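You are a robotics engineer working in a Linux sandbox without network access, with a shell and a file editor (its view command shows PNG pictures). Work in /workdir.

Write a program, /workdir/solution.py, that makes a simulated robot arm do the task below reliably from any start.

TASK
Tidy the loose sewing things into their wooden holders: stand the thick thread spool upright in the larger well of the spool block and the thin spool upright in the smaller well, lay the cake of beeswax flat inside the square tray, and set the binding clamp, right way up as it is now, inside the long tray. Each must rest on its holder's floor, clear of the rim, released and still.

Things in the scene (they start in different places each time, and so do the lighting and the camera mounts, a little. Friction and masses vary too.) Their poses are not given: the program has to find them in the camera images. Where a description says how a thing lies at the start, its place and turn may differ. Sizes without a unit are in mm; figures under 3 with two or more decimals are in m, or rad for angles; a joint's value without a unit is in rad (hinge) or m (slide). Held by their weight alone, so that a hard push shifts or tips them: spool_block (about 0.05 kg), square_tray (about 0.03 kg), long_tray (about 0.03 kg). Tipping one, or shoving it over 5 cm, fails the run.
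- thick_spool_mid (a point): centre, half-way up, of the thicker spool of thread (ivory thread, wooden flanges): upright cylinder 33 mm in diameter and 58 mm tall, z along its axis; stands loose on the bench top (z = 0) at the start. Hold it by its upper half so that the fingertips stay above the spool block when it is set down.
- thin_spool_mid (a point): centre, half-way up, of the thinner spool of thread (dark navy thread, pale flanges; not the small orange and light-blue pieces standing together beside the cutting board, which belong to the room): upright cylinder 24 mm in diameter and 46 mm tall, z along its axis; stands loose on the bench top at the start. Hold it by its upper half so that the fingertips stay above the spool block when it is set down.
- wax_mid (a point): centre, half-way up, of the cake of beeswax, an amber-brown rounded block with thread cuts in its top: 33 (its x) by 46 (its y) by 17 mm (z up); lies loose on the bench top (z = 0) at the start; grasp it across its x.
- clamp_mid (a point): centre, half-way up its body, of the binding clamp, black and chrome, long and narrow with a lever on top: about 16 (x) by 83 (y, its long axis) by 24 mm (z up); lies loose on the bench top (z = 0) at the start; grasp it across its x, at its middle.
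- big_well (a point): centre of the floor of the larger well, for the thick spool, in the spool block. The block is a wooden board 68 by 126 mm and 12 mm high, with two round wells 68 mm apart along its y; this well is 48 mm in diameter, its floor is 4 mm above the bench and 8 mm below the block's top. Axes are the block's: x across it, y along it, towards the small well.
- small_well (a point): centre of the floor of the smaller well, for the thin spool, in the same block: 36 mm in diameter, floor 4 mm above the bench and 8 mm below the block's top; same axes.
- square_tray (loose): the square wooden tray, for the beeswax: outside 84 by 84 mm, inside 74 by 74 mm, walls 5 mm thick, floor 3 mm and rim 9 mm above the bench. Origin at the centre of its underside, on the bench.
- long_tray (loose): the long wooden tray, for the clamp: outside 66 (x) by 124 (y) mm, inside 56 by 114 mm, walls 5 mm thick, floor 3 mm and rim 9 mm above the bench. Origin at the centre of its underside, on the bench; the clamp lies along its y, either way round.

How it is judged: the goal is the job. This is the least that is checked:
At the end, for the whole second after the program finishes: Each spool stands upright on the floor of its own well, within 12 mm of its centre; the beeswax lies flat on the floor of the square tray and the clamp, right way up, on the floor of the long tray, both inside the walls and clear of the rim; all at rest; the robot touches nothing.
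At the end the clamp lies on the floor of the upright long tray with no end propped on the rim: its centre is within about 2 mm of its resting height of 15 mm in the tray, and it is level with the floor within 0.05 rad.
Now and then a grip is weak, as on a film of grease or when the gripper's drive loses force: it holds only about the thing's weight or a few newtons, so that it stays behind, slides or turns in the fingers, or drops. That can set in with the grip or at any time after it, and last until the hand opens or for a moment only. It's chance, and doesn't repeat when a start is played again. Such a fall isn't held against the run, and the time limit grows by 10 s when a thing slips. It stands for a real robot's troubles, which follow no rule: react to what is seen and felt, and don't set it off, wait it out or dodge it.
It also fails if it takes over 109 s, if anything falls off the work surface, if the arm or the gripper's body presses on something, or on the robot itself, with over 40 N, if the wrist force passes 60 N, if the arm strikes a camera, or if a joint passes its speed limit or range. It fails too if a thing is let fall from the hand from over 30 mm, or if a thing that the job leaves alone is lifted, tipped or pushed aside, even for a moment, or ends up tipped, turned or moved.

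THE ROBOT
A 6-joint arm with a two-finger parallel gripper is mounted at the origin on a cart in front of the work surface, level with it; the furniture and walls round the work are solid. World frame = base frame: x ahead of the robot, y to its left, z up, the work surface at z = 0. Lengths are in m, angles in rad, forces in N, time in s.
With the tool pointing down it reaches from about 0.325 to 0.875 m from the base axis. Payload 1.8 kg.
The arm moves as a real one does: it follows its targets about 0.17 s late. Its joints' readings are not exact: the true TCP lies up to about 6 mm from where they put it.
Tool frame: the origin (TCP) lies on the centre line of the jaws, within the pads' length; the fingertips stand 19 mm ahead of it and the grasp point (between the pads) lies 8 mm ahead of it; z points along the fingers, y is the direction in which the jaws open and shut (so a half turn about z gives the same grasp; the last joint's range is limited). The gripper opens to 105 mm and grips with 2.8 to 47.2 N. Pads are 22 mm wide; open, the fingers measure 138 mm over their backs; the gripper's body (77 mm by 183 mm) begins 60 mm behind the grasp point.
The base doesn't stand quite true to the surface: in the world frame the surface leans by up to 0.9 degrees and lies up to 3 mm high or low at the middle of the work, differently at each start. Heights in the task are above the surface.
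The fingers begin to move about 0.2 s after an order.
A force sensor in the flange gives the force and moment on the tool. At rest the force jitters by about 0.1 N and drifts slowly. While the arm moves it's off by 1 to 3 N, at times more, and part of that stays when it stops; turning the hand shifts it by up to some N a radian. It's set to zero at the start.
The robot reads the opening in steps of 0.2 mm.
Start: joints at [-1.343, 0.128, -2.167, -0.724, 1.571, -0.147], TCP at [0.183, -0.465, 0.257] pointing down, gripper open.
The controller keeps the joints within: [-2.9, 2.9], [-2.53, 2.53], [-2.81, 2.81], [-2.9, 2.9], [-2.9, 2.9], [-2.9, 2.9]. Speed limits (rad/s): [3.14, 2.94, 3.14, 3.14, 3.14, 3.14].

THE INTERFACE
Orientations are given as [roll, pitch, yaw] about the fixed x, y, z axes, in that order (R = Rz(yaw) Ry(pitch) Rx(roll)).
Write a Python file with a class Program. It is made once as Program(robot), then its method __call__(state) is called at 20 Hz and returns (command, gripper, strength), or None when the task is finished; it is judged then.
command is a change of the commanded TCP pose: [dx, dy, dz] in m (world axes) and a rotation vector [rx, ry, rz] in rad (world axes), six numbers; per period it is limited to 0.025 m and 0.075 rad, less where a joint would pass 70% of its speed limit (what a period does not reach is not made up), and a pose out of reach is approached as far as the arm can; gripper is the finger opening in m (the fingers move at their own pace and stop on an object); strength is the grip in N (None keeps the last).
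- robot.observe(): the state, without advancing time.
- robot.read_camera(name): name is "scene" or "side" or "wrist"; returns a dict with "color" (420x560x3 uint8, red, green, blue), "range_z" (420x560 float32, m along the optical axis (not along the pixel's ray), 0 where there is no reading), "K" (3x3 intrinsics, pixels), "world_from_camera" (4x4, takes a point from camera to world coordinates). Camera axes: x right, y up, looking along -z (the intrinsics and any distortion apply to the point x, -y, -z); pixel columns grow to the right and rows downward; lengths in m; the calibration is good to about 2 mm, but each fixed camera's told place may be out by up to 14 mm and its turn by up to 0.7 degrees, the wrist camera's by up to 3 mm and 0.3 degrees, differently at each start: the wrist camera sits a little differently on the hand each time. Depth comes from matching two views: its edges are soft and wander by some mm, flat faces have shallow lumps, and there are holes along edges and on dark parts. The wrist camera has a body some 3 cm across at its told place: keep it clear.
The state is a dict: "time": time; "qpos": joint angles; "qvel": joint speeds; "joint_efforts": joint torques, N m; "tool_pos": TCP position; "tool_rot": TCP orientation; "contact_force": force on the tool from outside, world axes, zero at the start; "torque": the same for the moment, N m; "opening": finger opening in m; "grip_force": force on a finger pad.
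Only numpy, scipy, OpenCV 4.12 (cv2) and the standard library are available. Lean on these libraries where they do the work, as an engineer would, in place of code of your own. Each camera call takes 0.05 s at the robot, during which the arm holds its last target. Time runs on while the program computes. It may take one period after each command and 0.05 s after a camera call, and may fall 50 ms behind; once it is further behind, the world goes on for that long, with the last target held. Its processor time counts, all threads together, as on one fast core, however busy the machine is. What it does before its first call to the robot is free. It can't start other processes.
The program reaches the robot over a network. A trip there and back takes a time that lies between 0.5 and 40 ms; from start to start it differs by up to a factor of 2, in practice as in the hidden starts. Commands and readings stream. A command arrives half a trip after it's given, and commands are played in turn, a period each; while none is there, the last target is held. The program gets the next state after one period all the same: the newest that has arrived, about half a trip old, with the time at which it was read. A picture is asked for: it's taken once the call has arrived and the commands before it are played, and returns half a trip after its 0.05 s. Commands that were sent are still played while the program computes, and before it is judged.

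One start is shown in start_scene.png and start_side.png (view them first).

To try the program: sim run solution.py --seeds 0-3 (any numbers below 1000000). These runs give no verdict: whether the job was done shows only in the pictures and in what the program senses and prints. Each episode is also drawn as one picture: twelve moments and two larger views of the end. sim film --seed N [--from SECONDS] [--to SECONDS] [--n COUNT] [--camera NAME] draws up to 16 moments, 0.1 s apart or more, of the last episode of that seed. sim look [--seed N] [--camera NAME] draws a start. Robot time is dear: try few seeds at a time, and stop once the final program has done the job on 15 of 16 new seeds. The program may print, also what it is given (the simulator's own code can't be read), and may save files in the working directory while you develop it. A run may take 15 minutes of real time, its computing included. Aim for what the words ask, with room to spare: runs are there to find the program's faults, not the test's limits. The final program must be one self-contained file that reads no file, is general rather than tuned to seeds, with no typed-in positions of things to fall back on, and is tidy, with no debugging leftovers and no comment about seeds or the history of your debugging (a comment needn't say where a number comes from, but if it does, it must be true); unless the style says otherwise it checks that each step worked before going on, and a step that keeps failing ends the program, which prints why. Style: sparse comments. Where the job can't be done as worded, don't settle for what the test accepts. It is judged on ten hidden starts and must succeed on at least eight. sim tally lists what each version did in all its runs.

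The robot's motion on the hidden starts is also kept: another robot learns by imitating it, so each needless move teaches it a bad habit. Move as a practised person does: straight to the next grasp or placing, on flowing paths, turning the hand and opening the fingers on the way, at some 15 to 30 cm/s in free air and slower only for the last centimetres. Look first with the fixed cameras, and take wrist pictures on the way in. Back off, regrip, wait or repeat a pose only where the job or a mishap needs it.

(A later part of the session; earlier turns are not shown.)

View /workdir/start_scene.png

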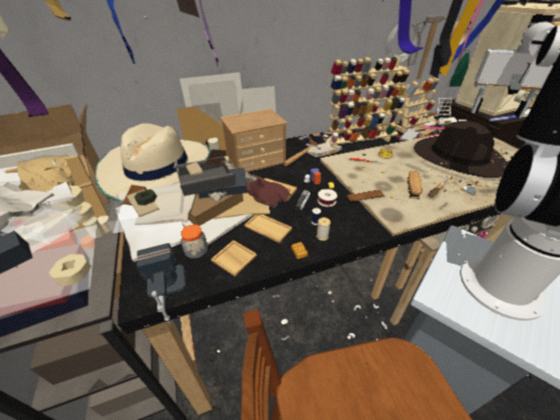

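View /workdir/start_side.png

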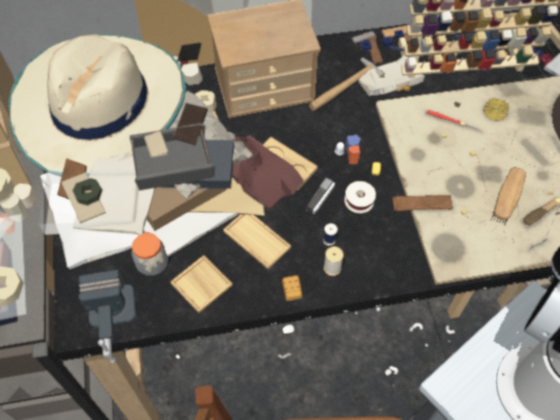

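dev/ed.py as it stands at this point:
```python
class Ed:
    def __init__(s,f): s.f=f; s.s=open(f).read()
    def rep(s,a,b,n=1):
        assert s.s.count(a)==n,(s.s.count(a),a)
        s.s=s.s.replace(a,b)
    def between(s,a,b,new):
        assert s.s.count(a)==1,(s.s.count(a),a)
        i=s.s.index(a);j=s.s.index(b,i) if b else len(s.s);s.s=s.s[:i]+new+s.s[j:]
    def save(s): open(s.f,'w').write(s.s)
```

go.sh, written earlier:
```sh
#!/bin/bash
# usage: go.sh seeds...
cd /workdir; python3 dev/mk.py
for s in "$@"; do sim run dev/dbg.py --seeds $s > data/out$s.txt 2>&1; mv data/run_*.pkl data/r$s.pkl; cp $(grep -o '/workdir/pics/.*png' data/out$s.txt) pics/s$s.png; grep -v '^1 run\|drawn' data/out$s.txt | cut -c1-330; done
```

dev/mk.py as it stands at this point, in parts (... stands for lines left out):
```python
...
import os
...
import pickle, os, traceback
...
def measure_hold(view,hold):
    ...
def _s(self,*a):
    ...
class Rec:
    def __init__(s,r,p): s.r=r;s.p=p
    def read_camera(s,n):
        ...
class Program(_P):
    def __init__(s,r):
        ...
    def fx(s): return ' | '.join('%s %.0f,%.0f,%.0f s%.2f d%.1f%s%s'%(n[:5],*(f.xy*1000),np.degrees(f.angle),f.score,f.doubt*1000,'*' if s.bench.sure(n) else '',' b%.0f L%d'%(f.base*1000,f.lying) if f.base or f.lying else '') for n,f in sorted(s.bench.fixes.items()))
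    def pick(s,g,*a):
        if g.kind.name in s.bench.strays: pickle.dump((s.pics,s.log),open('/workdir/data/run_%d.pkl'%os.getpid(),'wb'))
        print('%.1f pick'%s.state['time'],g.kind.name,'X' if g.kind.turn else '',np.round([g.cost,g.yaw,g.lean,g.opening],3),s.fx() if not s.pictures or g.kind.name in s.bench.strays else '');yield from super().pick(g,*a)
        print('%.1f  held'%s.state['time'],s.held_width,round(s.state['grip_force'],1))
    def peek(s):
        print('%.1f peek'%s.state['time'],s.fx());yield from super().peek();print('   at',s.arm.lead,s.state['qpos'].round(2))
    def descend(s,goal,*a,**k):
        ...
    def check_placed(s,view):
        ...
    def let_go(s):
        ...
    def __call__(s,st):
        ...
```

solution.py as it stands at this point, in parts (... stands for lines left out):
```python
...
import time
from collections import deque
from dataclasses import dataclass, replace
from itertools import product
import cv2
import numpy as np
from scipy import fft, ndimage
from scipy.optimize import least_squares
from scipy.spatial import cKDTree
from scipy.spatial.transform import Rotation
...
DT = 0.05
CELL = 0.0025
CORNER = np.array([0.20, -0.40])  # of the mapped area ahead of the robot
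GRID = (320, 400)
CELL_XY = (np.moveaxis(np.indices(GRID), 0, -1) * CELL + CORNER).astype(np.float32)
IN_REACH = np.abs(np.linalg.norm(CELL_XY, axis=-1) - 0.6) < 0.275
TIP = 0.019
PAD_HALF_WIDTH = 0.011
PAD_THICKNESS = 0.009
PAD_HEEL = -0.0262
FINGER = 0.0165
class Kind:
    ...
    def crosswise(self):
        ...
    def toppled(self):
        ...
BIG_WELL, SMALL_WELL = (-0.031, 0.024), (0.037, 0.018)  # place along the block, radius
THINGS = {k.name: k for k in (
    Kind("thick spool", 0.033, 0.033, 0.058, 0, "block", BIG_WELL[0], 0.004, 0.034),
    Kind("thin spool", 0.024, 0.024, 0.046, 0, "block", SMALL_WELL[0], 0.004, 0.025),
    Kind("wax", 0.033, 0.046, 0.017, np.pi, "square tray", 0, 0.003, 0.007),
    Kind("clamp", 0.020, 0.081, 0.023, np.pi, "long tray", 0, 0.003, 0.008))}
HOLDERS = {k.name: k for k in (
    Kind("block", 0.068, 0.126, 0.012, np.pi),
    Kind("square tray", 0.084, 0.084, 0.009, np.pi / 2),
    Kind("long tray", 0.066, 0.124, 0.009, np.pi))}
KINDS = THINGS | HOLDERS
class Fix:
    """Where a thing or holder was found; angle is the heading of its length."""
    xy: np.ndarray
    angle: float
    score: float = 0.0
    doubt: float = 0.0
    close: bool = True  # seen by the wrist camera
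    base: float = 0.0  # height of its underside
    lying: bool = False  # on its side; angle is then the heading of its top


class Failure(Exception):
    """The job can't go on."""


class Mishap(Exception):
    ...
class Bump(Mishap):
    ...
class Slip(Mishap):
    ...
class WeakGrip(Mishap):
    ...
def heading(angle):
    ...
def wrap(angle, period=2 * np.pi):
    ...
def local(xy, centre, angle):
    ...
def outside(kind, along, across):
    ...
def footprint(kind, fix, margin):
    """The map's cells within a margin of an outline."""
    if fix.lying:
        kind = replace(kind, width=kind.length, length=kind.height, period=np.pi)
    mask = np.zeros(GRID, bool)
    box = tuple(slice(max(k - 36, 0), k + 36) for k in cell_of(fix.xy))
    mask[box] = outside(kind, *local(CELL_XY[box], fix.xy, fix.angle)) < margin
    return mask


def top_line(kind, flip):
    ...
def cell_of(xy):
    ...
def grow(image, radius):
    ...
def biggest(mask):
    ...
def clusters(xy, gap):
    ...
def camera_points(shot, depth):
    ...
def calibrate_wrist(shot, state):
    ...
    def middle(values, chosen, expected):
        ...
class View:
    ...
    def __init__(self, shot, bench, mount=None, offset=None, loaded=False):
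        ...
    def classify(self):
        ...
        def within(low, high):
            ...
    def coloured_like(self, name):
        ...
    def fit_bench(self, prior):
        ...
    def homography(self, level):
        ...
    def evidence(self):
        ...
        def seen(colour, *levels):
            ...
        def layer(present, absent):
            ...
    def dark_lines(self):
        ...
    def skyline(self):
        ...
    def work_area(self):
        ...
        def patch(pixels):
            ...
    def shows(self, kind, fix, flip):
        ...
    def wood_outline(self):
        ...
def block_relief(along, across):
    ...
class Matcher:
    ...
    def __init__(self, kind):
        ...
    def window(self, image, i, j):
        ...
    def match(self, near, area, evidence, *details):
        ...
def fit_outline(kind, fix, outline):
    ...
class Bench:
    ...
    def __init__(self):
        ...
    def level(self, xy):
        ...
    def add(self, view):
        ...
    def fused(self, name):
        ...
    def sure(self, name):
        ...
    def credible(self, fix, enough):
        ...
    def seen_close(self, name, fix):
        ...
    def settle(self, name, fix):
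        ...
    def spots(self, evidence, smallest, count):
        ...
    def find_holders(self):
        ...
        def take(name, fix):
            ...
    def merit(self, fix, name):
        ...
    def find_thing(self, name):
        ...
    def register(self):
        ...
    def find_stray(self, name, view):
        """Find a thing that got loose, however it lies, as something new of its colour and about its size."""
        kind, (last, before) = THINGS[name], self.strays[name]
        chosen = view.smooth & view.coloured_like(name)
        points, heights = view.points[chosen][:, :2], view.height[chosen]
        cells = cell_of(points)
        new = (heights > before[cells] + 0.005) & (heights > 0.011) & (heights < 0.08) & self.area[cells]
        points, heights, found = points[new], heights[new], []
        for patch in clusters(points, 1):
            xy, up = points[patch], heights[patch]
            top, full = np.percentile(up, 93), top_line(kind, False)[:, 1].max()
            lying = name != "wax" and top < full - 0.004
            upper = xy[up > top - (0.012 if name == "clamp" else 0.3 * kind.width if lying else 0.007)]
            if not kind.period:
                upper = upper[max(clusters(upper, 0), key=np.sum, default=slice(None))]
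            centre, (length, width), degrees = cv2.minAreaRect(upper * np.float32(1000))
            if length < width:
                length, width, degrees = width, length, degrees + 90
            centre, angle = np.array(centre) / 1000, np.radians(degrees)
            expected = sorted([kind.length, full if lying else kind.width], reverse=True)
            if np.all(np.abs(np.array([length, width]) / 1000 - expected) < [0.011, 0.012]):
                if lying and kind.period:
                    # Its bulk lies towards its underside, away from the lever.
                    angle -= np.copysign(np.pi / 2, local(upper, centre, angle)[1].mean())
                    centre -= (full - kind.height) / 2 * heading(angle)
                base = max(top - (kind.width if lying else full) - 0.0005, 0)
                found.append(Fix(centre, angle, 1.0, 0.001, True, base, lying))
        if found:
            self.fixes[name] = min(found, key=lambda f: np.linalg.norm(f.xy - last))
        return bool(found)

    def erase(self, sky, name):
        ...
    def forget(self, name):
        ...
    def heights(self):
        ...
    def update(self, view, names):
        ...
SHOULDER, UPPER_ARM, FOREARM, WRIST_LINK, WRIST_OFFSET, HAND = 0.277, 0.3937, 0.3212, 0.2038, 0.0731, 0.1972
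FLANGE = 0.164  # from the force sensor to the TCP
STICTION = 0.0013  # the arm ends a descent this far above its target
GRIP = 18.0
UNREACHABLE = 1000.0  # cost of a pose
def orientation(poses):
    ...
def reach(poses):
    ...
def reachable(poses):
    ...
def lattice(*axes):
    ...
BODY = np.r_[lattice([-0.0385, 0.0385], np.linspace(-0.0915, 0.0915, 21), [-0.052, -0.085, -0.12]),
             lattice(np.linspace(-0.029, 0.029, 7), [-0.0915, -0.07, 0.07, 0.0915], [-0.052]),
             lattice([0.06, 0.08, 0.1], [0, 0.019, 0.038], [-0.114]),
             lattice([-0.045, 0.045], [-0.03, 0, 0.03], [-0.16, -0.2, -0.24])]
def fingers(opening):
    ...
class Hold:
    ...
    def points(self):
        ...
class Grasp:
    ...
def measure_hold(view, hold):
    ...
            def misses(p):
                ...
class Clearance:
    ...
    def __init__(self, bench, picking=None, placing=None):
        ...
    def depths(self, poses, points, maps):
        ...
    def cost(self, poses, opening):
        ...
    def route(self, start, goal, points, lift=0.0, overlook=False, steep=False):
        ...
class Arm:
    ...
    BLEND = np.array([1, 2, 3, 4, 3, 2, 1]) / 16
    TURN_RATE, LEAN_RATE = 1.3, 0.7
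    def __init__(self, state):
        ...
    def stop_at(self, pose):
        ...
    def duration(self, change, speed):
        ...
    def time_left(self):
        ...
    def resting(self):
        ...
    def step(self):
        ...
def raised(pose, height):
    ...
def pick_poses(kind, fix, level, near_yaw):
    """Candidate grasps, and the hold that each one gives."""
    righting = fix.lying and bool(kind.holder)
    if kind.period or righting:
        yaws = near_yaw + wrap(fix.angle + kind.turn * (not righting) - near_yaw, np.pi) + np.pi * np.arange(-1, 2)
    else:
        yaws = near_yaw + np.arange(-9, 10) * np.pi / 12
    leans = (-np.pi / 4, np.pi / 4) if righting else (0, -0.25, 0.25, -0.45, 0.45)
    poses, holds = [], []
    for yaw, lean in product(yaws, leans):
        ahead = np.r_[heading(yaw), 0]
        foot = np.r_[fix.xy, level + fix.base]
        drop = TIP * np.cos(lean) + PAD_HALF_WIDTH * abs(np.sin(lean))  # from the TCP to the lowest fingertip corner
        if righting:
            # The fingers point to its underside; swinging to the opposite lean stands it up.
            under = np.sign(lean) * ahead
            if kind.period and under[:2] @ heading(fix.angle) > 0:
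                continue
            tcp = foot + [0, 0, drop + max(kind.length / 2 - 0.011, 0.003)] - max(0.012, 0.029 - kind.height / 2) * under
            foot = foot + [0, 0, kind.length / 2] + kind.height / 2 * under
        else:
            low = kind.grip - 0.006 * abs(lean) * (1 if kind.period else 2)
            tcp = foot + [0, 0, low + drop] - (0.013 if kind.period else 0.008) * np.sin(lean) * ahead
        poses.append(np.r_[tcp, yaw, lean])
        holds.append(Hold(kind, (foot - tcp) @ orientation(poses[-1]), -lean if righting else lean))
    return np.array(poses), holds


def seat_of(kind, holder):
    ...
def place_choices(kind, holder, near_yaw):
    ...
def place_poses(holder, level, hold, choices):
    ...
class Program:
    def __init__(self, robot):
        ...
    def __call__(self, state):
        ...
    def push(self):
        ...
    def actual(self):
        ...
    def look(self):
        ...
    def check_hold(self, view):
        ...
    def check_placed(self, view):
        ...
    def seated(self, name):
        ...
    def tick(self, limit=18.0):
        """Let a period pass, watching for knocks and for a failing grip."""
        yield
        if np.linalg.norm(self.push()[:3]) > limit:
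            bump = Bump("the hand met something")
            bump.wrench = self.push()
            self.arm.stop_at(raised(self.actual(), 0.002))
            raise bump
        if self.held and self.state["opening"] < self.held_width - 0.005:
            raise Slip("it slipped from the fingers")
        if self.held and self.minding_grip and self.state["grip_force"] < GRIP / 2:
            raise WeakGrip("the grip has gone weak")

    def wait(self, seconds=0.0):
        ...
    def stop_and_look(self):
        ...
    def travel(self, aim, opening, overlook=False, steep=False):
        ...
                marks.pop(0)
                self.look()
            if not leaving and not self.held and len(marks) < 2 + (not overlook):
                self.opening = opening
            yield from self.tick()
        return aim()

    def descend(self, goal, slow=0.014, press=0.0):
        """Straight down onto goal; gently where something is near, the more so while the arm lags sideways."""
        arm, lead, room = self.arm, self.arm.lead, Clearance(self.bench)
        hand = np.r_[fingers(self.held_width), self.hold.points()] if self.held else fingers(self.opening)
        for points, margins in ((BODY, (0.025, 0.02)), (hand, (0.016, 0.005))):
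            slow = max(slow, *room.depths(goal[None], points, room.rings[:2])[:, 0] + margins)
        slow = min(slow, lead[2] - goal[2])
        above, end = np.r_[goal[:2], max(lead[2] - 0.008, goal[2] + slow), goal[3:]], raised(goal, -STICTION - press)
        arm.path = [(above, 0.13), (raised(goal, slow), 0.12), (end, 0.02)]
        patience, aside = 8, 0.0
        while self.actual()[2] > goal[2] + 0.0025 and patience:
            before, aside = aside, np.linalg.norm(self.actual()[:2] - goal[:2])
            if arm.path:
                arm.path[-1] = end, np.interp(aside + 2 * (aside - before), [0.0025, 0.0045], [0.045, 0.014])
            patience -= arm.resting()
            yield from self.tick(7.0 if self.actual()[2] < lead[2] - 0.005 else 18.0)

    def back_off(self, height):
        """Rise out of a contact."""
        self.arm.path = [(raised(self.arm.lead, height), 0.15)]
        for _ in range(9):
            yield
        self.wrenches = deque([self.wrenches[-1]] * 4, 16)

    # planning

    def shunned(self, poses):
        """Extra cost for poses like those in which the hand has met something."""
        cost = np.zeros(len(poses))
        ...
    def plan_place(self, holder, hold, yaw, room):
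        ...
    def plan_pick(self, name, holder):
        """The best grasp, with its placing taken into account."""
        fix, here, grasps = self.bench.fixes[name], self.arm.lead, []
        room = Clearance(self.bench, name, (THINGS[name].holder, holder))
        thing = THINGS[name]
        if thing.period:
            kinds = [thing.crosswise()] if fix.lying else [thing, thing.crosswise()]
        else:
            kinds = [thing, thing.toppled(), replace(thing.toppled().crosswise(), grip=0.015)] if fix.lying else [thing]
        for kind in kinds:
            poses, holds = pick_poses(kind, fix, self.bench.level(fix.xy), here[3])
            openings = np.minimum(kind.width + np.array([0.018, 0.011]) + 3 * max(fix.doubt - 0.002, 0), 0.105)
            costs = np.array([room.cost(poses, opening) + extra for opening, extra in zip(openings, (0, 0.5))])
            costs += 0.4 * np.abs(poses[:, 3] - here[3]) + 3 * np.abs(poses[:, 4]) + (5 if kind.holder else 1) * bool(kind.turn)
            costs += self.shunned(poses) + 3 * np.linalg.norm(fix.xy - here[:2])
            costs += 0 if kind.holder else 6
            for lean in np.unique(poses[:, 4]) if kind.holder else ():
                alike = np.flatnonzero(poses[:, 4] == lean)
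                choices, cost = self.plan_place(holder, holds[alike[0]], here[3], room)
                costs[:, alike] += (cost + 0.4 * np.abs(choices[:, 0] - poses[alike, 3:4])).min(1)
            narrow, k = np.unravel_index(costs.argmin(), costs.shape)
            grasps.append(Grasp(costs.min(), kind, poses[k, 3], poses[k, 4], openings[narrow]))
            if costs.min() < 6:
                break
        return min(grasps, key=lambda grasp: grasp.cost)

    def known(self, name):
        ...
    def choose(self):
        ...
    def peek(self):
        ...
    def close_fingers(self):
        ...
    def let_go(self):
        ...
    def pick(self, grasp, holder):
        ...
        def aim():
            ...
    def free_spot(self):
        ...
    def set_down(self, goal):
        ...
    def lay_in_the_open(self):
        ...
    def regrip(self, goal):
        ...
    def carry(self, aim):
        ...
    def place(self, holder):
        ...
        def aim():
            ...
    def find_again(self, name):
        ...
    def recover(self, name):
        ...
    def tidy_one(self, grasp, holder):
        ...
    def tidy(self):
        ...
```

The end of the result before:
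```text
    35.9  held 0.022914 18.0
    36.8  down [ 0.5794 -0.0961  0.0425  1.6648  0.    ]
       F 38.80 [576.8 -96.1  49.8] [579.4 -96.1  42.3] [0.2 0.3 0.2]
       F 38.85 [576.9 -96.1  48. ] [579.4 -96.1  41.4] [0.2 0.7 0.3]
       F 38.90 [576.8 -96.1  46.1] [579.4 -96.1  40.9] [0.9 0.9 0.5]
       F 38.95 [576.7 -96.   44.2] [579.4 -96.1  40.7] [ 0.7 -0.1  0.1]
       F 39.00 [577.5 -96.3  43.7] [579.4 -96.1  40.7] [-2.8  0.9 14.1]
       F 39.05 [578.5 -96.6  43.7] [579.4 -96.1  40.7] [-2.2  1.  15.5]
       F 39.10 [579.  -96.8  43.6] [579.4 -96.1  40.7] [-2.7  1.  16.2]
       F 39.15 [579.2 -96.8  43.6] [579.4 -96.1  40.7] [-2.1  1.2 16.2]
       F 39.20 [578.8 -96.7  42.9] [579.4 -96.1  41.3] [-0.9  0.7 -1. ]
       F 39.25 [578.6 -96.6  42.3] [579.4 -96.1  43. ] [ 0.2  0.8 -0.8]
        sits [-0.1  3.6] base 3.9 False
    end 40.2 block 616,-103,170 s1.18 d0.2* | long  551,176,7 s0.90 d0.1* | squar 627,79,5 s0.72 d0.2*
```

```bash
cd /workdir/dev && grep -v ' hold \|shows True\|released' ../data/out25.txt | cut -c1-260
```

View /workdir/pics/s25.png

```text
seed 25: ran (41.48 s, 0.09 s of it while the program computed)
  peaks (forces smoothed over 0.04 s; joint_speed as a share of its limit): {'wrist_N': 16.18, 'joint_speed': 0.64}
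  printed:
    0.3 pick clamp  [ 3.462 -1.694  0.     0.038] block 610,-95,170 s0.59 d1.6 | clamp 487,286,83 s0.77 d1.9 | long  548,184,6 s0.89 d2.1 | thin  504,67,0 s0.85 d1.5 | wax 420,120,48 s0.93 d1.0
    4.0  down [ 0.49    0.28    0.024  -1.7453  0.    ]
    5.5  held 0.015879 18.0
    The clamp: the grip has gone weak.
    6.1  down [ 0.4901  0.2546  0.0242 -1.2924  0.    ]
    7.4  down [ 0.4901  0.2546  0.0242 -1.2924  0.    ]
    9.3  down [0.5509 0.1743 0.0266 0.1333 0.    ]
    10.5 pick thick spool  [0.542 0.133 0.    0.051] 
        sits [2.1 1.3] base 2.2 False
    11.6  down [0.4274 0.0423 0.0516 0.1333 0.    ]
    13.2  held 0.031959 18.0
    14.1  FAULT drop [0.478  0.0057 0.1071]
    The thick spool: the grip has gone weak.
    The thick spool: it slipped from the fingers.
    16.1 pick thick spool  [ 0.396 -0.652  0.     0.051] block 616,-103,170 s1.18 d0.3* | long  552,175,8 s0.90 d0.2* | squar 628,79,5 s0.72 d0.3* | thick 554,-43,139 s1.00 d1.0* | thin  508,57,0 s0.58 d1.2* | wax 425,110,46 s0.65 d0.7*
    16.9  down [ 0.5549 -0.0429  0.0508 -0.6521  0.    ]
    18.6  held 0.031959 18.0
    19.5  down [ 0.6466 -0.1082  0.0527 -0.6521  0.    ]
    20.9 pick wax  [3.209 0.796 0.45  0.051] 
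        sits [-1.9  0.5] base 3.8 False
    22.4  down [0.4211 0.106  0.0263 0.7962 0.45  ]
    24.1  held 0.030552000000000003 17.7
    24.8  FAULT drop [0.4749 0.1022 0.0821]
    The wax: the grip has gone weak.
    The wax: it slipped from the fingers.
    27.1 pick wax  [2.062 1.137 0.45  0.051] block 616,-103,170 s1.18 d0.2* | long  551,175,7 s0.90 d0.2* | squar 627,79,5 s0.72 d0.2* | thin  508,57,0 s0.58 d1.2* | wax 561,76,65 s1.00 d1.0*
    28.2  down [0.5596 0.0741 0.0241 1.0677 0.25  ]
    29.9  held 0.030753000000000003 16.5
    The wax: the grip has gone weak.
    30.1  down [0.5568 0.074  0.0266 1.0677 0.25  ]
    30.4  down [0.5568 0.074  0.0266 1.0677 0.25  ]
    31.9  down [0.6167 0.0735 0.0289 1.6648 0.25  ]
    33.6 pick thin spool  [5.361 1.665 0.    0.042] 
        shows None
    34.4  down [0.5078 0.0575 0.0425 1.6648 0.    ]
    35.9  held 0.022914 18.0
    36.8  down [ 0.5794 -0.0961  0.0425  1.6648  0.    ]
       F 38.80 [576.8 -96.1  49.8] [579.4 -96.1  42.3] [0.2 0.3 0.2]
       F 38.85 [576.9 -96.1  48. ] [579.4 -96.1  41.4] [0.2 0.7 0.3]
       F 38.90 [576.8 -96.1  46.1] [579.4 -96.1  40.9] [0.9 0.9 0.5]
       F 38.95 [576.7 -96.   44.2] [579.4 -96.1  40.7] [ 0.7 -0.1  0.1]
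       F 39.00 [577.5 -96.3  43.7] [579.4 -96.1  40.7] [-2.8  0.9 14.1]
       F 39.05 [578.5 -96.6  43.7] [579.4 -96.1  40.7] [-2.2  1.  15.5]
       F 39.10 [579.  -96.8  43.6] [579.4 -96.1  40.7] [-2.7  1.  16.2]
       F 39.15 [579.2 -96.8  43.6] [579.4 -96.1  40.7] [-2.1  1.2 16.2]
       F 39.20 [578.8 -96.7  42.9] [579.4 -96.1  41.3] [-0.9  0.7 -1. ]
       F 39.25 [578.6 -96.6  42.3] [579.4 -96.1  43. ] [ 0.2  0.8 -0.8]
        sits [-0.1  3.6] base 3.9 False
    end 40.2 block 616,-103,170 s1.18 d0.2* | long  551,176,7 s0.90 d0.1* | squar 627,79,5 s0.72 d0.2*
seed 25 drawn, picture: /workdir/pics/film_48_25.png
1 run
```

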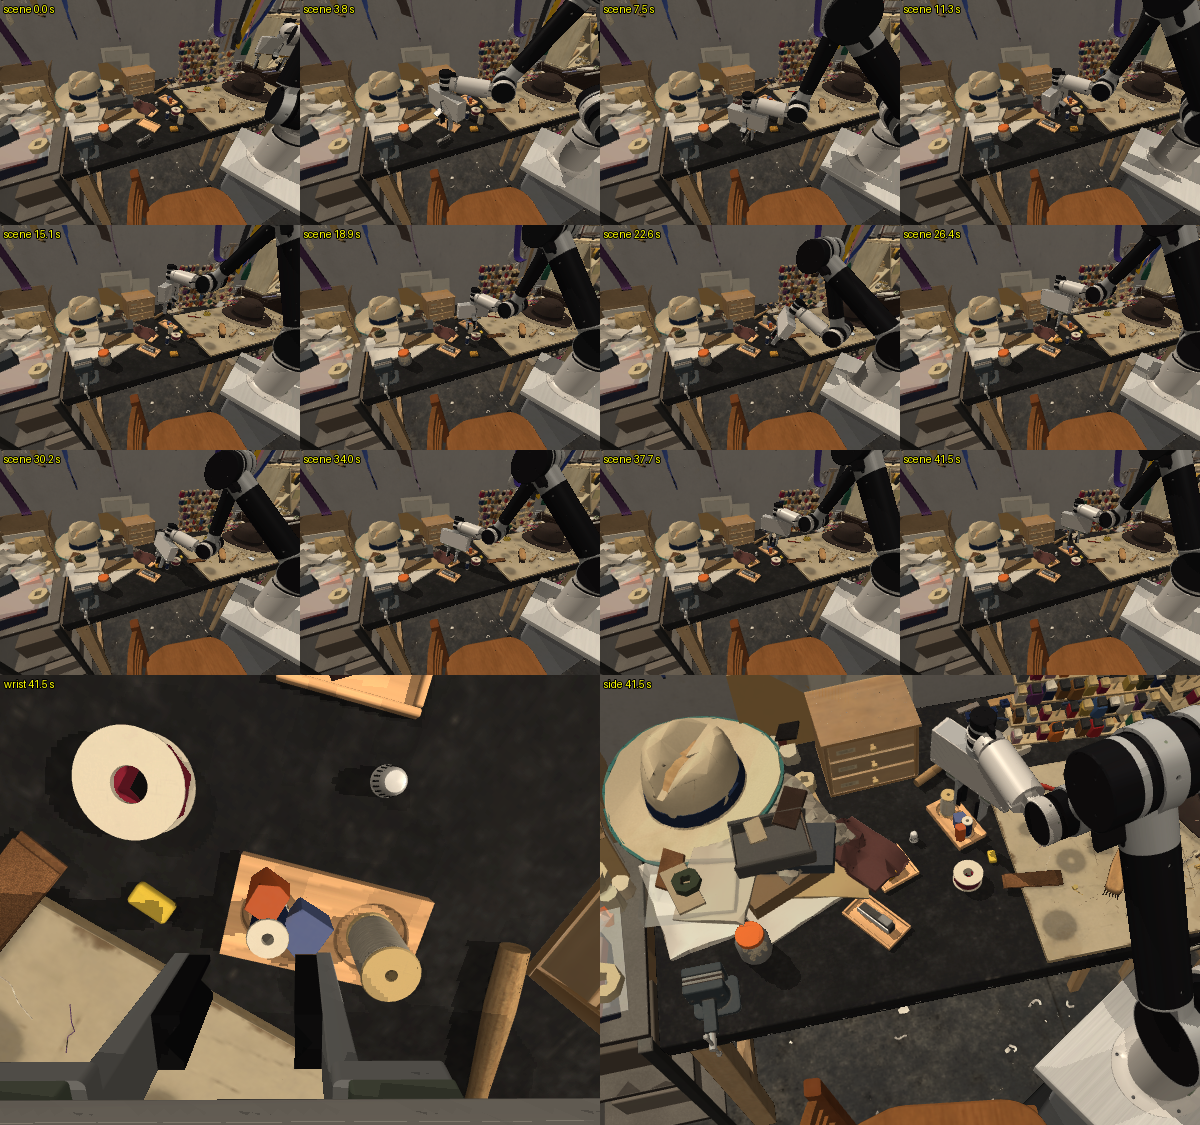

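```bash
cd /workdir/dev && python3 - <<'E'
from ed import Ed
e=Ed('../solution.py')
e.rep('''            self.arm.stop_at(raised(self.actual(), 0.002))
''','''            ahead = self.actual()[2] - self.arm.commanded[2]  # the arm lags, so it takes a sharp retreat to stop it
            self.arm.stop_at(raised(self.actual(), np.interp(ahead, [0.005, 0.008], [0.002, 0.016])))
''')
e.save()
s=open('../solution.py').read()
open('probe.py','w').write(s+'''
class Program(Program):
    def tidy(s):
        s.arm.path=[(np.array([.36,-.1,.2,s.arm.lead[3],0]),.25),(np.array([.40,.2,.06,0,0]),.25)]
        s.opening=.0
        yield from s.wait(.3)
        for v in (.025,.035,.045):
            s.arm.path=[(np.array([.40,.2,-.01,0,0]),v)]
            try:
                while s.arm.path: yield from s.tick(7.)
            except Bump: pass
            F=[]
            for _ in range(10):
                F.append((round(s.state['contact_force'][2]),round(s.state['tool_pos'][2]*1000,1)));yield
            print(v,F)
            s.arm.path=[(np.array([.40,.2,.06,0,0]),.1)]
            for _ in range(24): yield
''')
E
cd ..; sim run dev/probe.py --seeds 25 | cut -c1-300
```

```text
seed 25: stopped at 5.70 s: the force at the wrist passed 60 N (5.7 s)
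  peaks (forces smoothed over 0.04 s; joint_speed as a share of its limit): {'wrist_N': 66.06, 'joint_speed': 0.22}
seed 25 drawn, picture: /workdir/pics/film_49_25.png
1 run
```

```bash
cd /workdir/dev && python3 - <<'E'
s=open('../solution.py').read()
open('probe.py','w').write(s+'''
class Program(Program):
    def tidy(s):
        s.arm.path=[(np.array([.36,-.1,.2,s.arm.lead[3],0]),.25),(np.array([.50,.3,.16,0,0]),.25),(np.array([.525,.33,.05,0,0]),.15)]
        s.opening=.0
        yield from s.wait(.3)
        for v,up in ((.02,.002),(.02,.02),(.03,.02),(.03,.002),(.04,.02)):
            s.arm.path=[(np.array([.525,.33,-.01,0,0]),v)]
            try:
                while s.arm.path: yield from s.tick(7.)
            except Bump: s.arm.stop_at(raised(s.actual(),up))
            F=[]
            for _ in range(8):
                F.append((round(s.state['contact_force'][2]),round(float(s.state['tool_pos'][2])*1000,1)));yield
            print(v,up,F)
            s.arm.path=[(np.array([.525,.33,.045,0,0]),.1)]
            for _ in range(20): yield
''')
E
cd ..; sim run dev/probe.py --seeds 25 | cut -c1-300
```

```text
seed 25: stopped at 7.01 s: the force at the wrist passed 60 N (7.01 s)
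  peaks (forces smoothed over 0.04 s; joint_speed as a share of its limit): {'wrist_N': 60.06, 'joint_speed': 0.22}
seed 25 drawn, picture: /workdir/pics/film_50_25.png
1 run
```

```bash
cd /workdir/dev && cat >> probe.py <<'E'
    def __call__(s,st):
        c=super().__call__(st)
        if st['tool_pos'][2]<.027: print('%.2f z%.1f c%.1f'%(st['time'],st['tool_pos'][2]*1000,s.arm.commanded[2]*1000),st['contact_force'].round(1))
        return c
E
cd ..; sim run dev/probe.py --seeds 25 | cut -c1-300 | tail -22
```

```text
seed 25: stopped at 7.01 s: the force at the wrist passed 60 N (7.01 s)
  peaks (forces smoothed over 0.04 s; joint_speed as a share of its limit): {'wrist_N': 60.06, 'joint_speed': 0.22}
  printed:
    6.30 z26.2 c21.0 [ 0.3 -0.3  0.7]
    6.35 z25.2 c20.0 [ 0.4 -0.1  0.3]
    6.40 z24.2 c19.0 [ 0.1 -0.1  0.5]
    6.45 z23.2 c18.0 [ 0.3 -0.2  0.4]
    6.50 z22.2 c17.0 [-0.2 -0.3  0.5]
    6.55 z21.2 c16.0 [ 0.  -0.3  0.2]
    6.60 z20.2 c15.0 [ 0.4 -0.5 -0.1]
    6.65 z19.2 c14.0 [ 0.2 -0.4  0.2]
    6.70 z18.2 c13.0 [ 0.3 -0.4  0.5]
    6.75 z17.2 c12.0 [ 0.6 -0.1  0.6]
    6.80 z16.2 c11.0 [0.1 0.3 0.5]
    6.85 z15.3 c17.3 [-3.7 -2.  10.1]
    6.90 z15.1 c17.3 [-31.8 -16.5  43. ]
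    6.95 z15.0 c17.3 [-36.6 -19.2  46.8]
    7.00 z15.0 c17.3 [-36.3 -19.   46.7]
seed 25 drawn, picture: /workdir/pics/film_51_25.png
1 run
```

```bash
cd /workdir/data && python3 - <<'E'
import re,glob,numpy as np
R={}
for f in glob.glob('out*.txt'):
    name=None
    for l in open(f):
        m=re.search(r'pick (\w+).*?\[\s*([-\d.]+)\s+([-\d.]+)\s+([-\d.]+)',l)
        if m: name,lean=m[1],float(m[4]);first=True
        m=re.search(r'hold \[\s*([-\d.]+)\s+([-\d.]+)\s*\] -> \(array\(\[\s*([-\d.]+),\s+([-\d.]+)',l)
        if m and name and first and lean==0: R.setdefault(name,[]).append((float(m[2])-19,float(m[4])-19));first=False
for k,v in R.items(): v=np.array(v);print(k,len(v),np.percentile(v[:,0],[0,50,100]).round(1),np.percentile(v[:,1],[0,10,50,90,100]).round(1))
E
grep -h wrist_N out*.txt | grep -o "wrist_N': [0-9.]*" | cut -d' ' -f2 | sort -n | tr '\n' ' '
```

```text
thick 18 [33.1 34.1 34.4] [32.2 32.9 33.9 35.  35.1]
thin 11 [23.1 24.8 25.3] [23.4 24.1 24.9 26.2 26.2]
wax 13 [6.4 7.2 7.4] [7.5 7.7 8.  8.5 9. ]
clamp 9 [7.9 8.  8.2] [7.6 7.8 8.5 9.1 9.2]
3.22 3.55 3.59 3.87 3.9 4.26 4.37 4.42 4.46 5.07 5.1 5.13 6.05 6.12 6.63 7.12 7.3 7.65 8.32 10.0 12.58 14.95 16.18 18.43 32.18
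```

```bash
cd /workdir/dev && python3 - <<'E'
from ed import Ed
e=Ed('../solution.py')
e.rep('''            ahead = self.actual()[2] - self.arm.commanded[2]  # the arm lags, so it takes a sharp retreat to stop it
            self.arm.stop_at(raised(self.actual(), np.interp(ahead, [0.005, 0.008], [0.002, 0.016])))
''','''            self.arm.stop_at(raised(self.actual(), 0.002))
''')
e.rep("low = kind.grip - 0.006 * abs(lean) * (1 if kind.period else 2)","low = kind.grip - (0.001 if kind.period else 0.012) * abs(lean)")
e.rep("max(kind.length / 2 - 0.011, 0.003)","max(kind.length / 2 - 0.011, 0.004)")
e.between('''    def descend(self, goal''','''    def back_off(''','''    def descend(self, goal, slow=0.014, press=0.0):
        """Straight down onto goal, gently for the last stretch.

        The arm creeps while it lags sideways, and at the height where the hand itself might touch something.
        """
        arm, lead, room = self.arm, self.arm.lead, Clearance(self.bench)
        jaws = fingers(self.held_width if self.held else self.opening)
        body, hand = (room.depths(goal[None], points, room.rings[:2])[:, 0] for points in (BODY, jaws))
        touch = max(body[0], hand[0])
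        slow = min(max(slow, body[1] + 0.02, hand[1] + 0.005, touch + 0.008), lead[2] - goal[2])
        above, end = np.r_[goal[:2], max(lead[2] - 0.008, goal[2] + slow), goal[3:]], raised(goal, -STICTION - press)
        arm.path = [(above, 0.13), (raised(goal, slow), 0.12), (end, 0.02)]
        patience, aside = 8, 0.0
        while self.actual()[2] > goal[2] + 0.0025 and patience:
            before, aside = aside, np.linalg.norm(self.actual()[:2] - goal[:2])
            speed = np.interp(aside + 2 * (aside - before), [0.0025, 0.0045], [0.045, 0.014])
            if touch > 0.002 and abs(arm.lead[2] - goal[2] - touch) < 0.006:
                speed = 0.013
            if arm.path:
                arm.path[-1] = end, speed
            patience -= arm.resting()
            yield from self.tick(7.0 if self.actual()[2] < lead[2] - 0.005 else 18.0)

''')
e.save()
E
FAULTS="{'thick spool':('drop',.10),'clamp':('drop',.09)}" ./go.sh 6 | grep -v ' hold \|shows True\|released'
```

View /workdir/pics/s6.png

```text
seed 6: ran (67.75 s, 0.1 s of it while the program computed)
  peaks (forces smoothed over 0.04 s; joint_speed as a share of its limit): {'wrist_N': 26.83, 'joint_speed': 0.5}
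  printed:
    0.3 pick wax  [ 2.768 -2.193  0.     0.051] block 640,102,172 s0.18 d3.9 | clamp 455,127,35 s0.56 d0.6 | long  521,234,5 s0.98 d1.6 | squar 555,340,85 s0.99 d1.1 | thick 434,50,0 s0.88 d1.3 | thin  408,190,0 s0.74 d1.0 | wax 607,-35,54 s0.78 d1.5
    3.3  down [ 0.5968 -0.0406  0.0232 -2.1855  0.    ]
    4.8  held 0.030954000000000002 17.9
    7.2  down [ 0.5448  0.3304  0.0269 -1.6183  0.    ]
    8.3 pick thin spool  [ 0.729 -1.88   0.     0.042] 
        sits [-3.8  3.8] base 2.1 False
    9.3  down [ 0.3982  0.1825  0.0443 -1.8801  0.    ]
    11.0  held 0.022914 18.0
    12.2  down [ 0.5985  0.1015  0.0434 -1.8801  0.    ]
    13.5 pick thick spool  [ 1.545 -2.404  0.     0.051] 
        sits [-2.4 -0.2] base 3.9 False
    14.5  down [ 0.4275  0.0421  0.0526 -2.4037  0.    ]
    16.2  held 0.031959 18.0
    17.3  FAULT drop [0.5513 0.0626 0.1356]
    17.5  down [ 0.6661  0.0958  0.0526 -2.4037  0.    ]
    The thick spool: it slipped from the fingers.
    21.2 pick clamp  [ 1.486 -2.531  0.     0.038] 
    22.4  down [ 0.4469  0.1194  0.0265 -2.5307  0.    ]
    23.9  held 0.015879 18.0
    25.9  FAULT drop [0.4947 0.1983 0.0716]
    The clamp: the grip has gone weak.
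    The clamp: it slipped from the fingers.
    27.5 pick clamp X [ 8.034  1.411 -0.785  0.099] block 636,100,173 s0.52 d0.4* | clamp 507,236,81 s1.00 d1.0* b2 L1 | long  511,228,6 s1.29 d0.2* | squar 545,335,88 s1.12 d0.2*
    30.6  down [0.5055 0.2244 0.0263 1.4468 0.7854]
    The clamp: the hand met something.
    32.5 pick clamp X [27.502  1.447  0.785  0.099] block 636,100,173 s0.52 d0.4* | clamp 508,242,263 s1.00 d1.0* b2 L1 | long  511,228,6 s1.29 d0.1* | squar 545,335,88 s1.12 d0.2*
    32.6  down [ 0.5088  0.2532  0.028   1.4027 -0.7854]
       F 36.86 [509.  252.6  27.7] [508.8 253.2  26.7] [-4.6 -6.7  4.8]
       F 36.91 [509.1 252.6  27.7] [508.8 253.2  26.7] [-4.7 -6.4  5.4]
       F 36.96 [509.1 252.6  27.8] [508.8 253.2  26.7] [-4.6 -6.6  5.8]
       F 37.01 [509.3 252.8  27.8] [508.8 253.2  26.7] [-4.7 -6.5  6.4]
       F 37.06 [509.7 253.   28.1] [508.8 253.2  26.7] [-5.4 -4.8 10.4]
       F 37.11 [509.9 253.1  28.2] [508.8 253.2  26.7] [-7.8 -6.  11.4]
       F 37.16 [510.  253.1  28.3] [508.8 253.2  26.7] [-7.9 -5.9 12.3]
       F 37.21 [510.  253.1  28.3] [508.8 253.2  26.7] [-7.8 -5.1 12.4]
       F 37.26 [510.  253.1  28.3] [508.8 253.2  26.7] [-7.8 -5.6 12.6]
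    The clamp: the fingers closed to 0 mm.
       F 37.31 [510.  253.1  28.3] [508.8 253.2  27.1] [-8.2 -5.3 12.6]
       F 37.36 [509.9 253.1  28.3] [508.8 253.2  28.6] [-7.8 -5.4 12.7]
       F 37.41 [510.  253.1  28.3] [508.8 253.2  31.4] [-8.1 -5.3 12.9]
       F 37.46 [510.  253.1  28.3] [508.8 253.2  36.1] [-8.1 -5.7 12.4]
       F 37.51 [510.  253.1  28.3] [508.8 253.2  42.1] [-8.2 -5.5 12.7]
       F 37.56 [510.  253.1  28.3] [508.8 253.2  48.9] [-3.6 -7.3  7.4]
       F 37.61 [509.6 252.9  28.8] [508.8 253.2  55.3] [-5.2 -6.6  2.7]
    39.7 pick clamp X [ 8.037  2.272 -0.785  0.099] block 636,100,173 s0.52 d0.4* | clamp 483,213,130 s1.00 d1.0* b2 L1 | long  511,228,6 s1.29 d0.1* | squar 544,336,88 s1.12 d0.2*
    42.8  down [0.4868 0.2008 0.0269 2.2905 0.7854]
       F 43.54 [485.4 200.4  34.1] [486.8 200.8  27.3] [-3.4 -7.  -1.6]
       F 43.59 [485.8 200.3  32.6] [486.8 200.8  26.5] [-3.4 -6.6 -1.9]
       F 43.64 [486.2 200.3  31.2] [486.8 200.8  26. ] [-3.7 -6.7 -1.3]
       F 43.69 [486.4 200.3  30. ] [486.8 200.8  25.7] [-3.6 -6.7 -1. ]
       F 43.74 [486.6 200.4  29.1] [486.6 200.4  31.1] [-6.5 -8.7 10.3]
       F 43.79 [486.8 200.4  28.6] [486.6 200.4  31.1] [ -8.5 -10.   19. ]
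       F 43.84 [487.  200.4  28.5] [486.6 200.4  31.1] [-8.7 -9.4 18. ]
       F 43.89 [487.  200.3  28.5] [486.6 200.4  31.1] [-9.  -8.7 17.6]
       F 43.94 [487.  200.3  28.5] [486.6 200.4  31.1] [-8.6 -8.8 16.9]
       F 43.99 [487.1 200.2  28.5] [486.6 200.4  31.1] [ -6.8 -10.1  16.8]
       F 44.04 [487.2 200.1  28.6] [486.6 200.4  31.1] [-5.2 -8.9 12.4]
       F 44.09 [487.5 200.2  29. ] [486.6 200.4  31.1] [-3.5 -6.2 11.7]
       F 44.14 [487.8 200.3  29.3] [486.6 200.4  31.1] [-2.8 -6.2  8.7]
    44.2  held 0.081606 24.7
    The clamp: the hand met something.
    45.0  down [0.4728 0.1853 0.0271 2.2902 0.7847]
       F 45.44 [475.2 185.   44.1] [472.8 185.3  33. ] [-3.2 -6.7 -2.9]
       F 45.49 [475.6 184.8  43.8] [472.8 185.3  30.9] [-3.5 -6.6 -1.6]
       F 45.54 [475.7 184.8  42.4] [472.8 185.3  29. ] [-3.8 -6.9 -1.6]
       F 45.59 [475.3 184.8  40.2] [472.8 185.3  27.5] [-3.3 -6.3 -1.8]
       F 45.64 [474.7 184.7  37.3] [472.8 185.3  26.6] [-3.  -6.5 -2.2]
       F 45.69 [474.2 184.8  34.6] [474.2 184.8  36.6] [ -8.6 -10.3  23.5]
       F 45.74 [474.7 185.   32.8] [474.2 184.8  36.6] [-5.7 -6.2 21.8]
       F 45.79 [474.8 185.1  32.1] [474.2 184.8  36.6] [-4.1 -7.5 26. ]
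       F 45.84 [474.7 185.1  32.2] [474.2 184.8  36.6] [-4.  -5.4 18.3]
       F 45.89 [474.5 185.   32.5] [474.2 184.8  36.6] [-1.4 -5.1  5.6]
       F 45.94 [473.1 184.7  32.3] [474.2 184.8  37.1] [-3.7 -7.1 -2.4]
    48.2 pick clamp  [1.771 0.661 0.    0.038] block 636,100,173 s0.52 d0.4* | clamp 463,201,38 s1.00 d1.0* b1 L0 | long  511,228,6 s1.29 d0.1* | squar 544,335,87 s1.12 d0.1*
    50.0  down [ 0.4657  0.2034  0.0293  0.6482 -0.25  ]
    51.9  held 0.02211 19.1
    52.6  down [0.5095 0.2282 0.0283 0.1076 0.0045]
       F 53.85 [510.7 228.3  36.7] [509.5 228.2  27.6] [-5.2 -1.3 -0.8]
       F 53.90 [510.3 228.1  34.7] [509.5 228.2  26.9] [-5.6 -1.3 -0.2]
       F 53.95 [509.8 228.   32.5] [509.5 228.2  26.6] [-5.1 -1.2 -0.8]
       F 54.00 [509.4 227.9  30.5] [509.5 228.2  26.5] [-4.9 -1.3  1.2]
       F 54.05 [509.4 227.9  29.4] [509.5 228.2  26.5] [-6.9 -0.3  9.7]
       F 54.10 [509.7 228.   29. ] [509.5 228.2  26.5] [-9.1 -0.6 14.4]
       F 54.15 [509.9 228.1  28.9] [509.5 228.2  26.5] [-9.2 -0.6 14.9]
       F 54.20 [509.9 228.1  28.9] [509.5 228.2  26.5] [-9.4 -0.1 14.4]
    54.2 peek block 636,100,173 s0.52 d0.3* | long  511,228,6 s1.29 d0.1* | squar 544,336,87 s1.12 d0.1*
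       F 54.25 [509.6 227.9  28.4] [509.5 228.2  27.1] [-6.3 -1.1 -0.8]
       F 54.30 [509.4 227.9  28. ] [509.5 228.2  28.8] [-5.9 -0.6 -0.7]
        sits [-3.   4.3] base 0.4 False
       at [ 0.4827  0.0148  0.07   -2.6959 -0.5   ] [-0.25  1.11 -2.51 -2.45  1.88  2.51]
    57.5 peek block 636,100,173 s0.52 d0.3* | long  511,228,6 s1.29 d0.1* | squar 544,336,87 s1.12 d0.1*
       at [ 0.4966  0.2147  0.07    2.4873 -0.5   ] [ 0.42  0.92 -2.27 -1.87  1.13 -2.12]
    62.4 peek block 636,100,173 s0.52 d0.3* | long  511,228,6 s1.29 d0.1* | squar 544,336,87 s1.12 d0.1*
       at [ 0.6473 -0.0831  0.09   -1.5959 -0.5   ] [-0.38  0.77 -1.73 -0.74  2.04  1.17]
    Stopped: can't find the thick spool
    end 66.4 block 636,100,173 s0.52 d0.2* | long  511,228,6 s1.29 d0.1* | squar 544,336,87 s1.12 d0.1*
```

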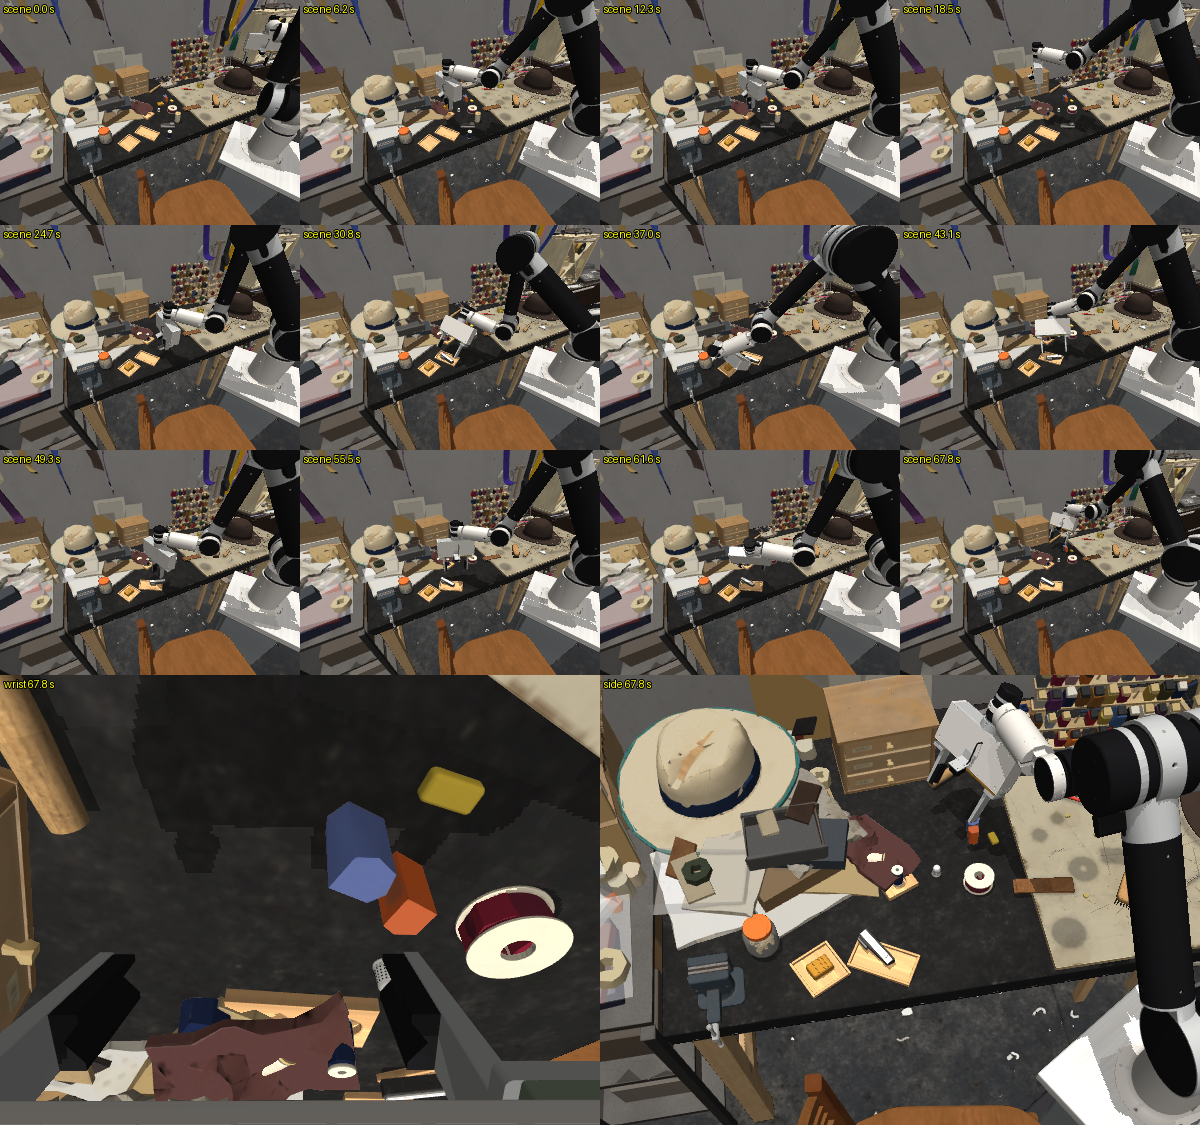

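```bash
cd /workdir/dev && python3 - <<'E'
from ed import Ed
e=Ed('../solution.py')
e.rep('''                if lying and kind.period:
                    # Its bulk lies towards its underside, away from the lever.
                    angle -= np.copysign(np.pi / 2, local(upper, centre, angle)[1].mean())
                    centre -= (full - kind.height) / 2 * heading(angle)
''','')
e.rep("lying: bool = False  # on its side; angle is then the heading of its top","lying: bool = False  # on its side")
e.rep('''            if kind.period and under[:2] @ heading(fix.angle) > 0:
                continue
''','')
e.rep("            # The fingers point to its underside; swinging to the opposite lean stands it up.\n","            # The fingers point to one end; swinging to the opposite lean stands the spool on it.\n")
e.rep("kind.turn * (not righting)","kind.turn")
e.rep('''            kinds = [thing.crosswise()] if fix.lying else [thing, thing.crosswise()]
''','''            if fix.lying:
                raise Failure(f"the {name} has fallen on its side, and the hand can't right it")
            kinds = [thing, thing.crosswise()]
''')
e.rep('''    if fix.lying:
        kind = replace(kind, width=kind.length, length=kind.height, period=np.pi)
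''','''    if fix.lying and not kind.period:
        kind = kind.toppled()
''')
e.save()
s=open('mk.py').read()
s=s.replace("    def peek(s):","""    def place(s,h):
        if FAULTS.get('topple')==s.held or FAULTS.get('topple2')==s.held:
            FAULTS.pop('topple' if FAULTS.get('topple')==s.held else 'topple2');s.arm.path=[(s.arm.lead+[0,0,.012,0,0],.1),(s.arm.lead+[0,0,.012,0,.7],.1)]
            for _ in range(40): yield
            s.opening=.07
            for _ in range(20): yield
            raise Slip('toppled')
        yield from super().place(h)
    def peek(s):""",1)
open('mk.py','w').write(s)
E
FAULTS="{'topple':'thick spool','topple2':'thin spool'}" ./go.sh 20 | grep -v 'shows True\|released\| F '
```

View /workdir/pics/s20.png

```text
seed 20: ran (47.98 s, 0.09 s of it while the program computed)
  peaks (forces smoothed over 0.04 s; joint_speed as a share of its limit): {'wrist_N': 2.98, 'joint_speed': 0.45}
  printed:
    0.4 pick thick spool  [ 1.981 -1.196  0.     0.051] block 564,305,199 s0.97 d1.7 | clamp 538,122,84 s0.86 d1.5 | long  642,51,175 s0.34 d1.9 | squar 660,-82,10 s0.83 d1.4 | thick 473,129,0 s0.82 d1.3 | thin  495,210,0 s0.82 d0.0 | wax 467,45,50 s0.81 d1.6
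    3.4  down [ 0.4585  0.136   0.0506 -1.196   0.    ]
    5.0  held 0.031959 18.0
    The thick spool: toppled.
    8.6  down [ 0.4435  0.121   0.0481 -1.196   0.7   ]
    11.8 pick thick spool  [ 2.641 -1.185 -0.785  0.051] block 549,315,198 s0.92 d2.3 | clamp 522,131,85 s0.45 d1.1* | long  628,61,176 s0.68 d0.6* | squar 645,-72,9 s0.82 d1.9 | thick 456,143,112 s1.00 d1.0* b0 L1 | thin  480,220,0 s0.82 d0.0 | wax 450,55,49 s0.56 d0.8*
    13.0  down [ 0.4595  0.1336  0.024  -1.1841 -0.7854]
    14.6  held 0.031959 18.0
        hold [-22.2449  36.3875] -> (array([-20.8,  36.4]), 0.785, False) 10 ms
        hold [-20.8227  36.3531] -> (array([-20.6,  36.7]), 0.785, False) 11 ms
    17.2  down [ 0.5695  0.3309  0.0404 -0.9223  0.7854]
    18.5 pick thin spool  [ 0.437 -0.922  0.     0.042] 
        shows None
    20.0  down [ 0.48    0.2166  0.0403 -0.9223  0.    ]
    21.5  held 0.022914 18.0
    The thin spool: toppled.
    25.0  down [ 0.48    0.2166  0.0373 -0.9223  0.7   ]
    28.0 pick thin spool  [ 2.379 -0.897 -0.785  0.042] block 547,312,198 s1.04 d0.3* | clamp 522,130,85 s0.49 d1.6* | long  628,60,176 s0.71 d0.5* | squar 645,-73,6 s0.82 d2.0 | thin  480,217,129 s1.00 d1.0* b0 L1 | wax 452,55,50 s0.61 d1.5*
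    29.2  down [ 0.4875  0.2079  0.0215 -0.9082 -0.7854]
    30.7  held 0.022914 18.0
        hold [-15.7701  34.1244] -> (array([-15.7,  34.5]), 0.785, False) 8 ms
        hold [-15.7176  34.472 ] -> (array([-15.3,  34.9]), 0.785, False) 8 ms
    33.3  down [ 0.5028  0.3115  0.0353 -0.9082  0.7854]
    34.5 pick clamp  [ 1.66  -1.673  0.     0.038] 
        sits [-0.8  0.7] base 3.9 False
    36.0  down [ 0.5225  0.1293  0.0241 -1.6668  0.    ]
    37.6  held 0.015879 18.0
        hold [-0.6375 26.3396] -> (array([-1.3, 26.3]), 0.0, False) 15 ms
        hold [-1.2869 26.2571] -> (array([-1.5, 26.3]), 0.0, False) 15 ms
    39.2  down [ 0.6294  0.06    0.0277 -0.0645  0.    ]
    40.6 pick wax  [1.395 0.869 0.    0.051] 
        shows None
    41.7  down [0.4524 0.0549 0.0246 0.8693 0.    ]
    43.2  held 0.030753000000000003 17.8
        hold [ 0.8612 25.5011] -> (array([-0.8, 26.8]), 0.0, False) 7 ms
        hold [-0.8206 26.8059] -> (array([-1.2, 26.8]), 0.0, False) 8 ms
    44.5  down [ 0.6425 -0.0783  0.0292  0.1508  0.    ]
        sits [ 2.5 -6.7] base 1.9 False
    end 46.7 block 546,312,198 s1.04 d0.2* | long  628,61,176 s0.71 d0.1* | squar 640,-73,9 s1.41 d0.2*
```

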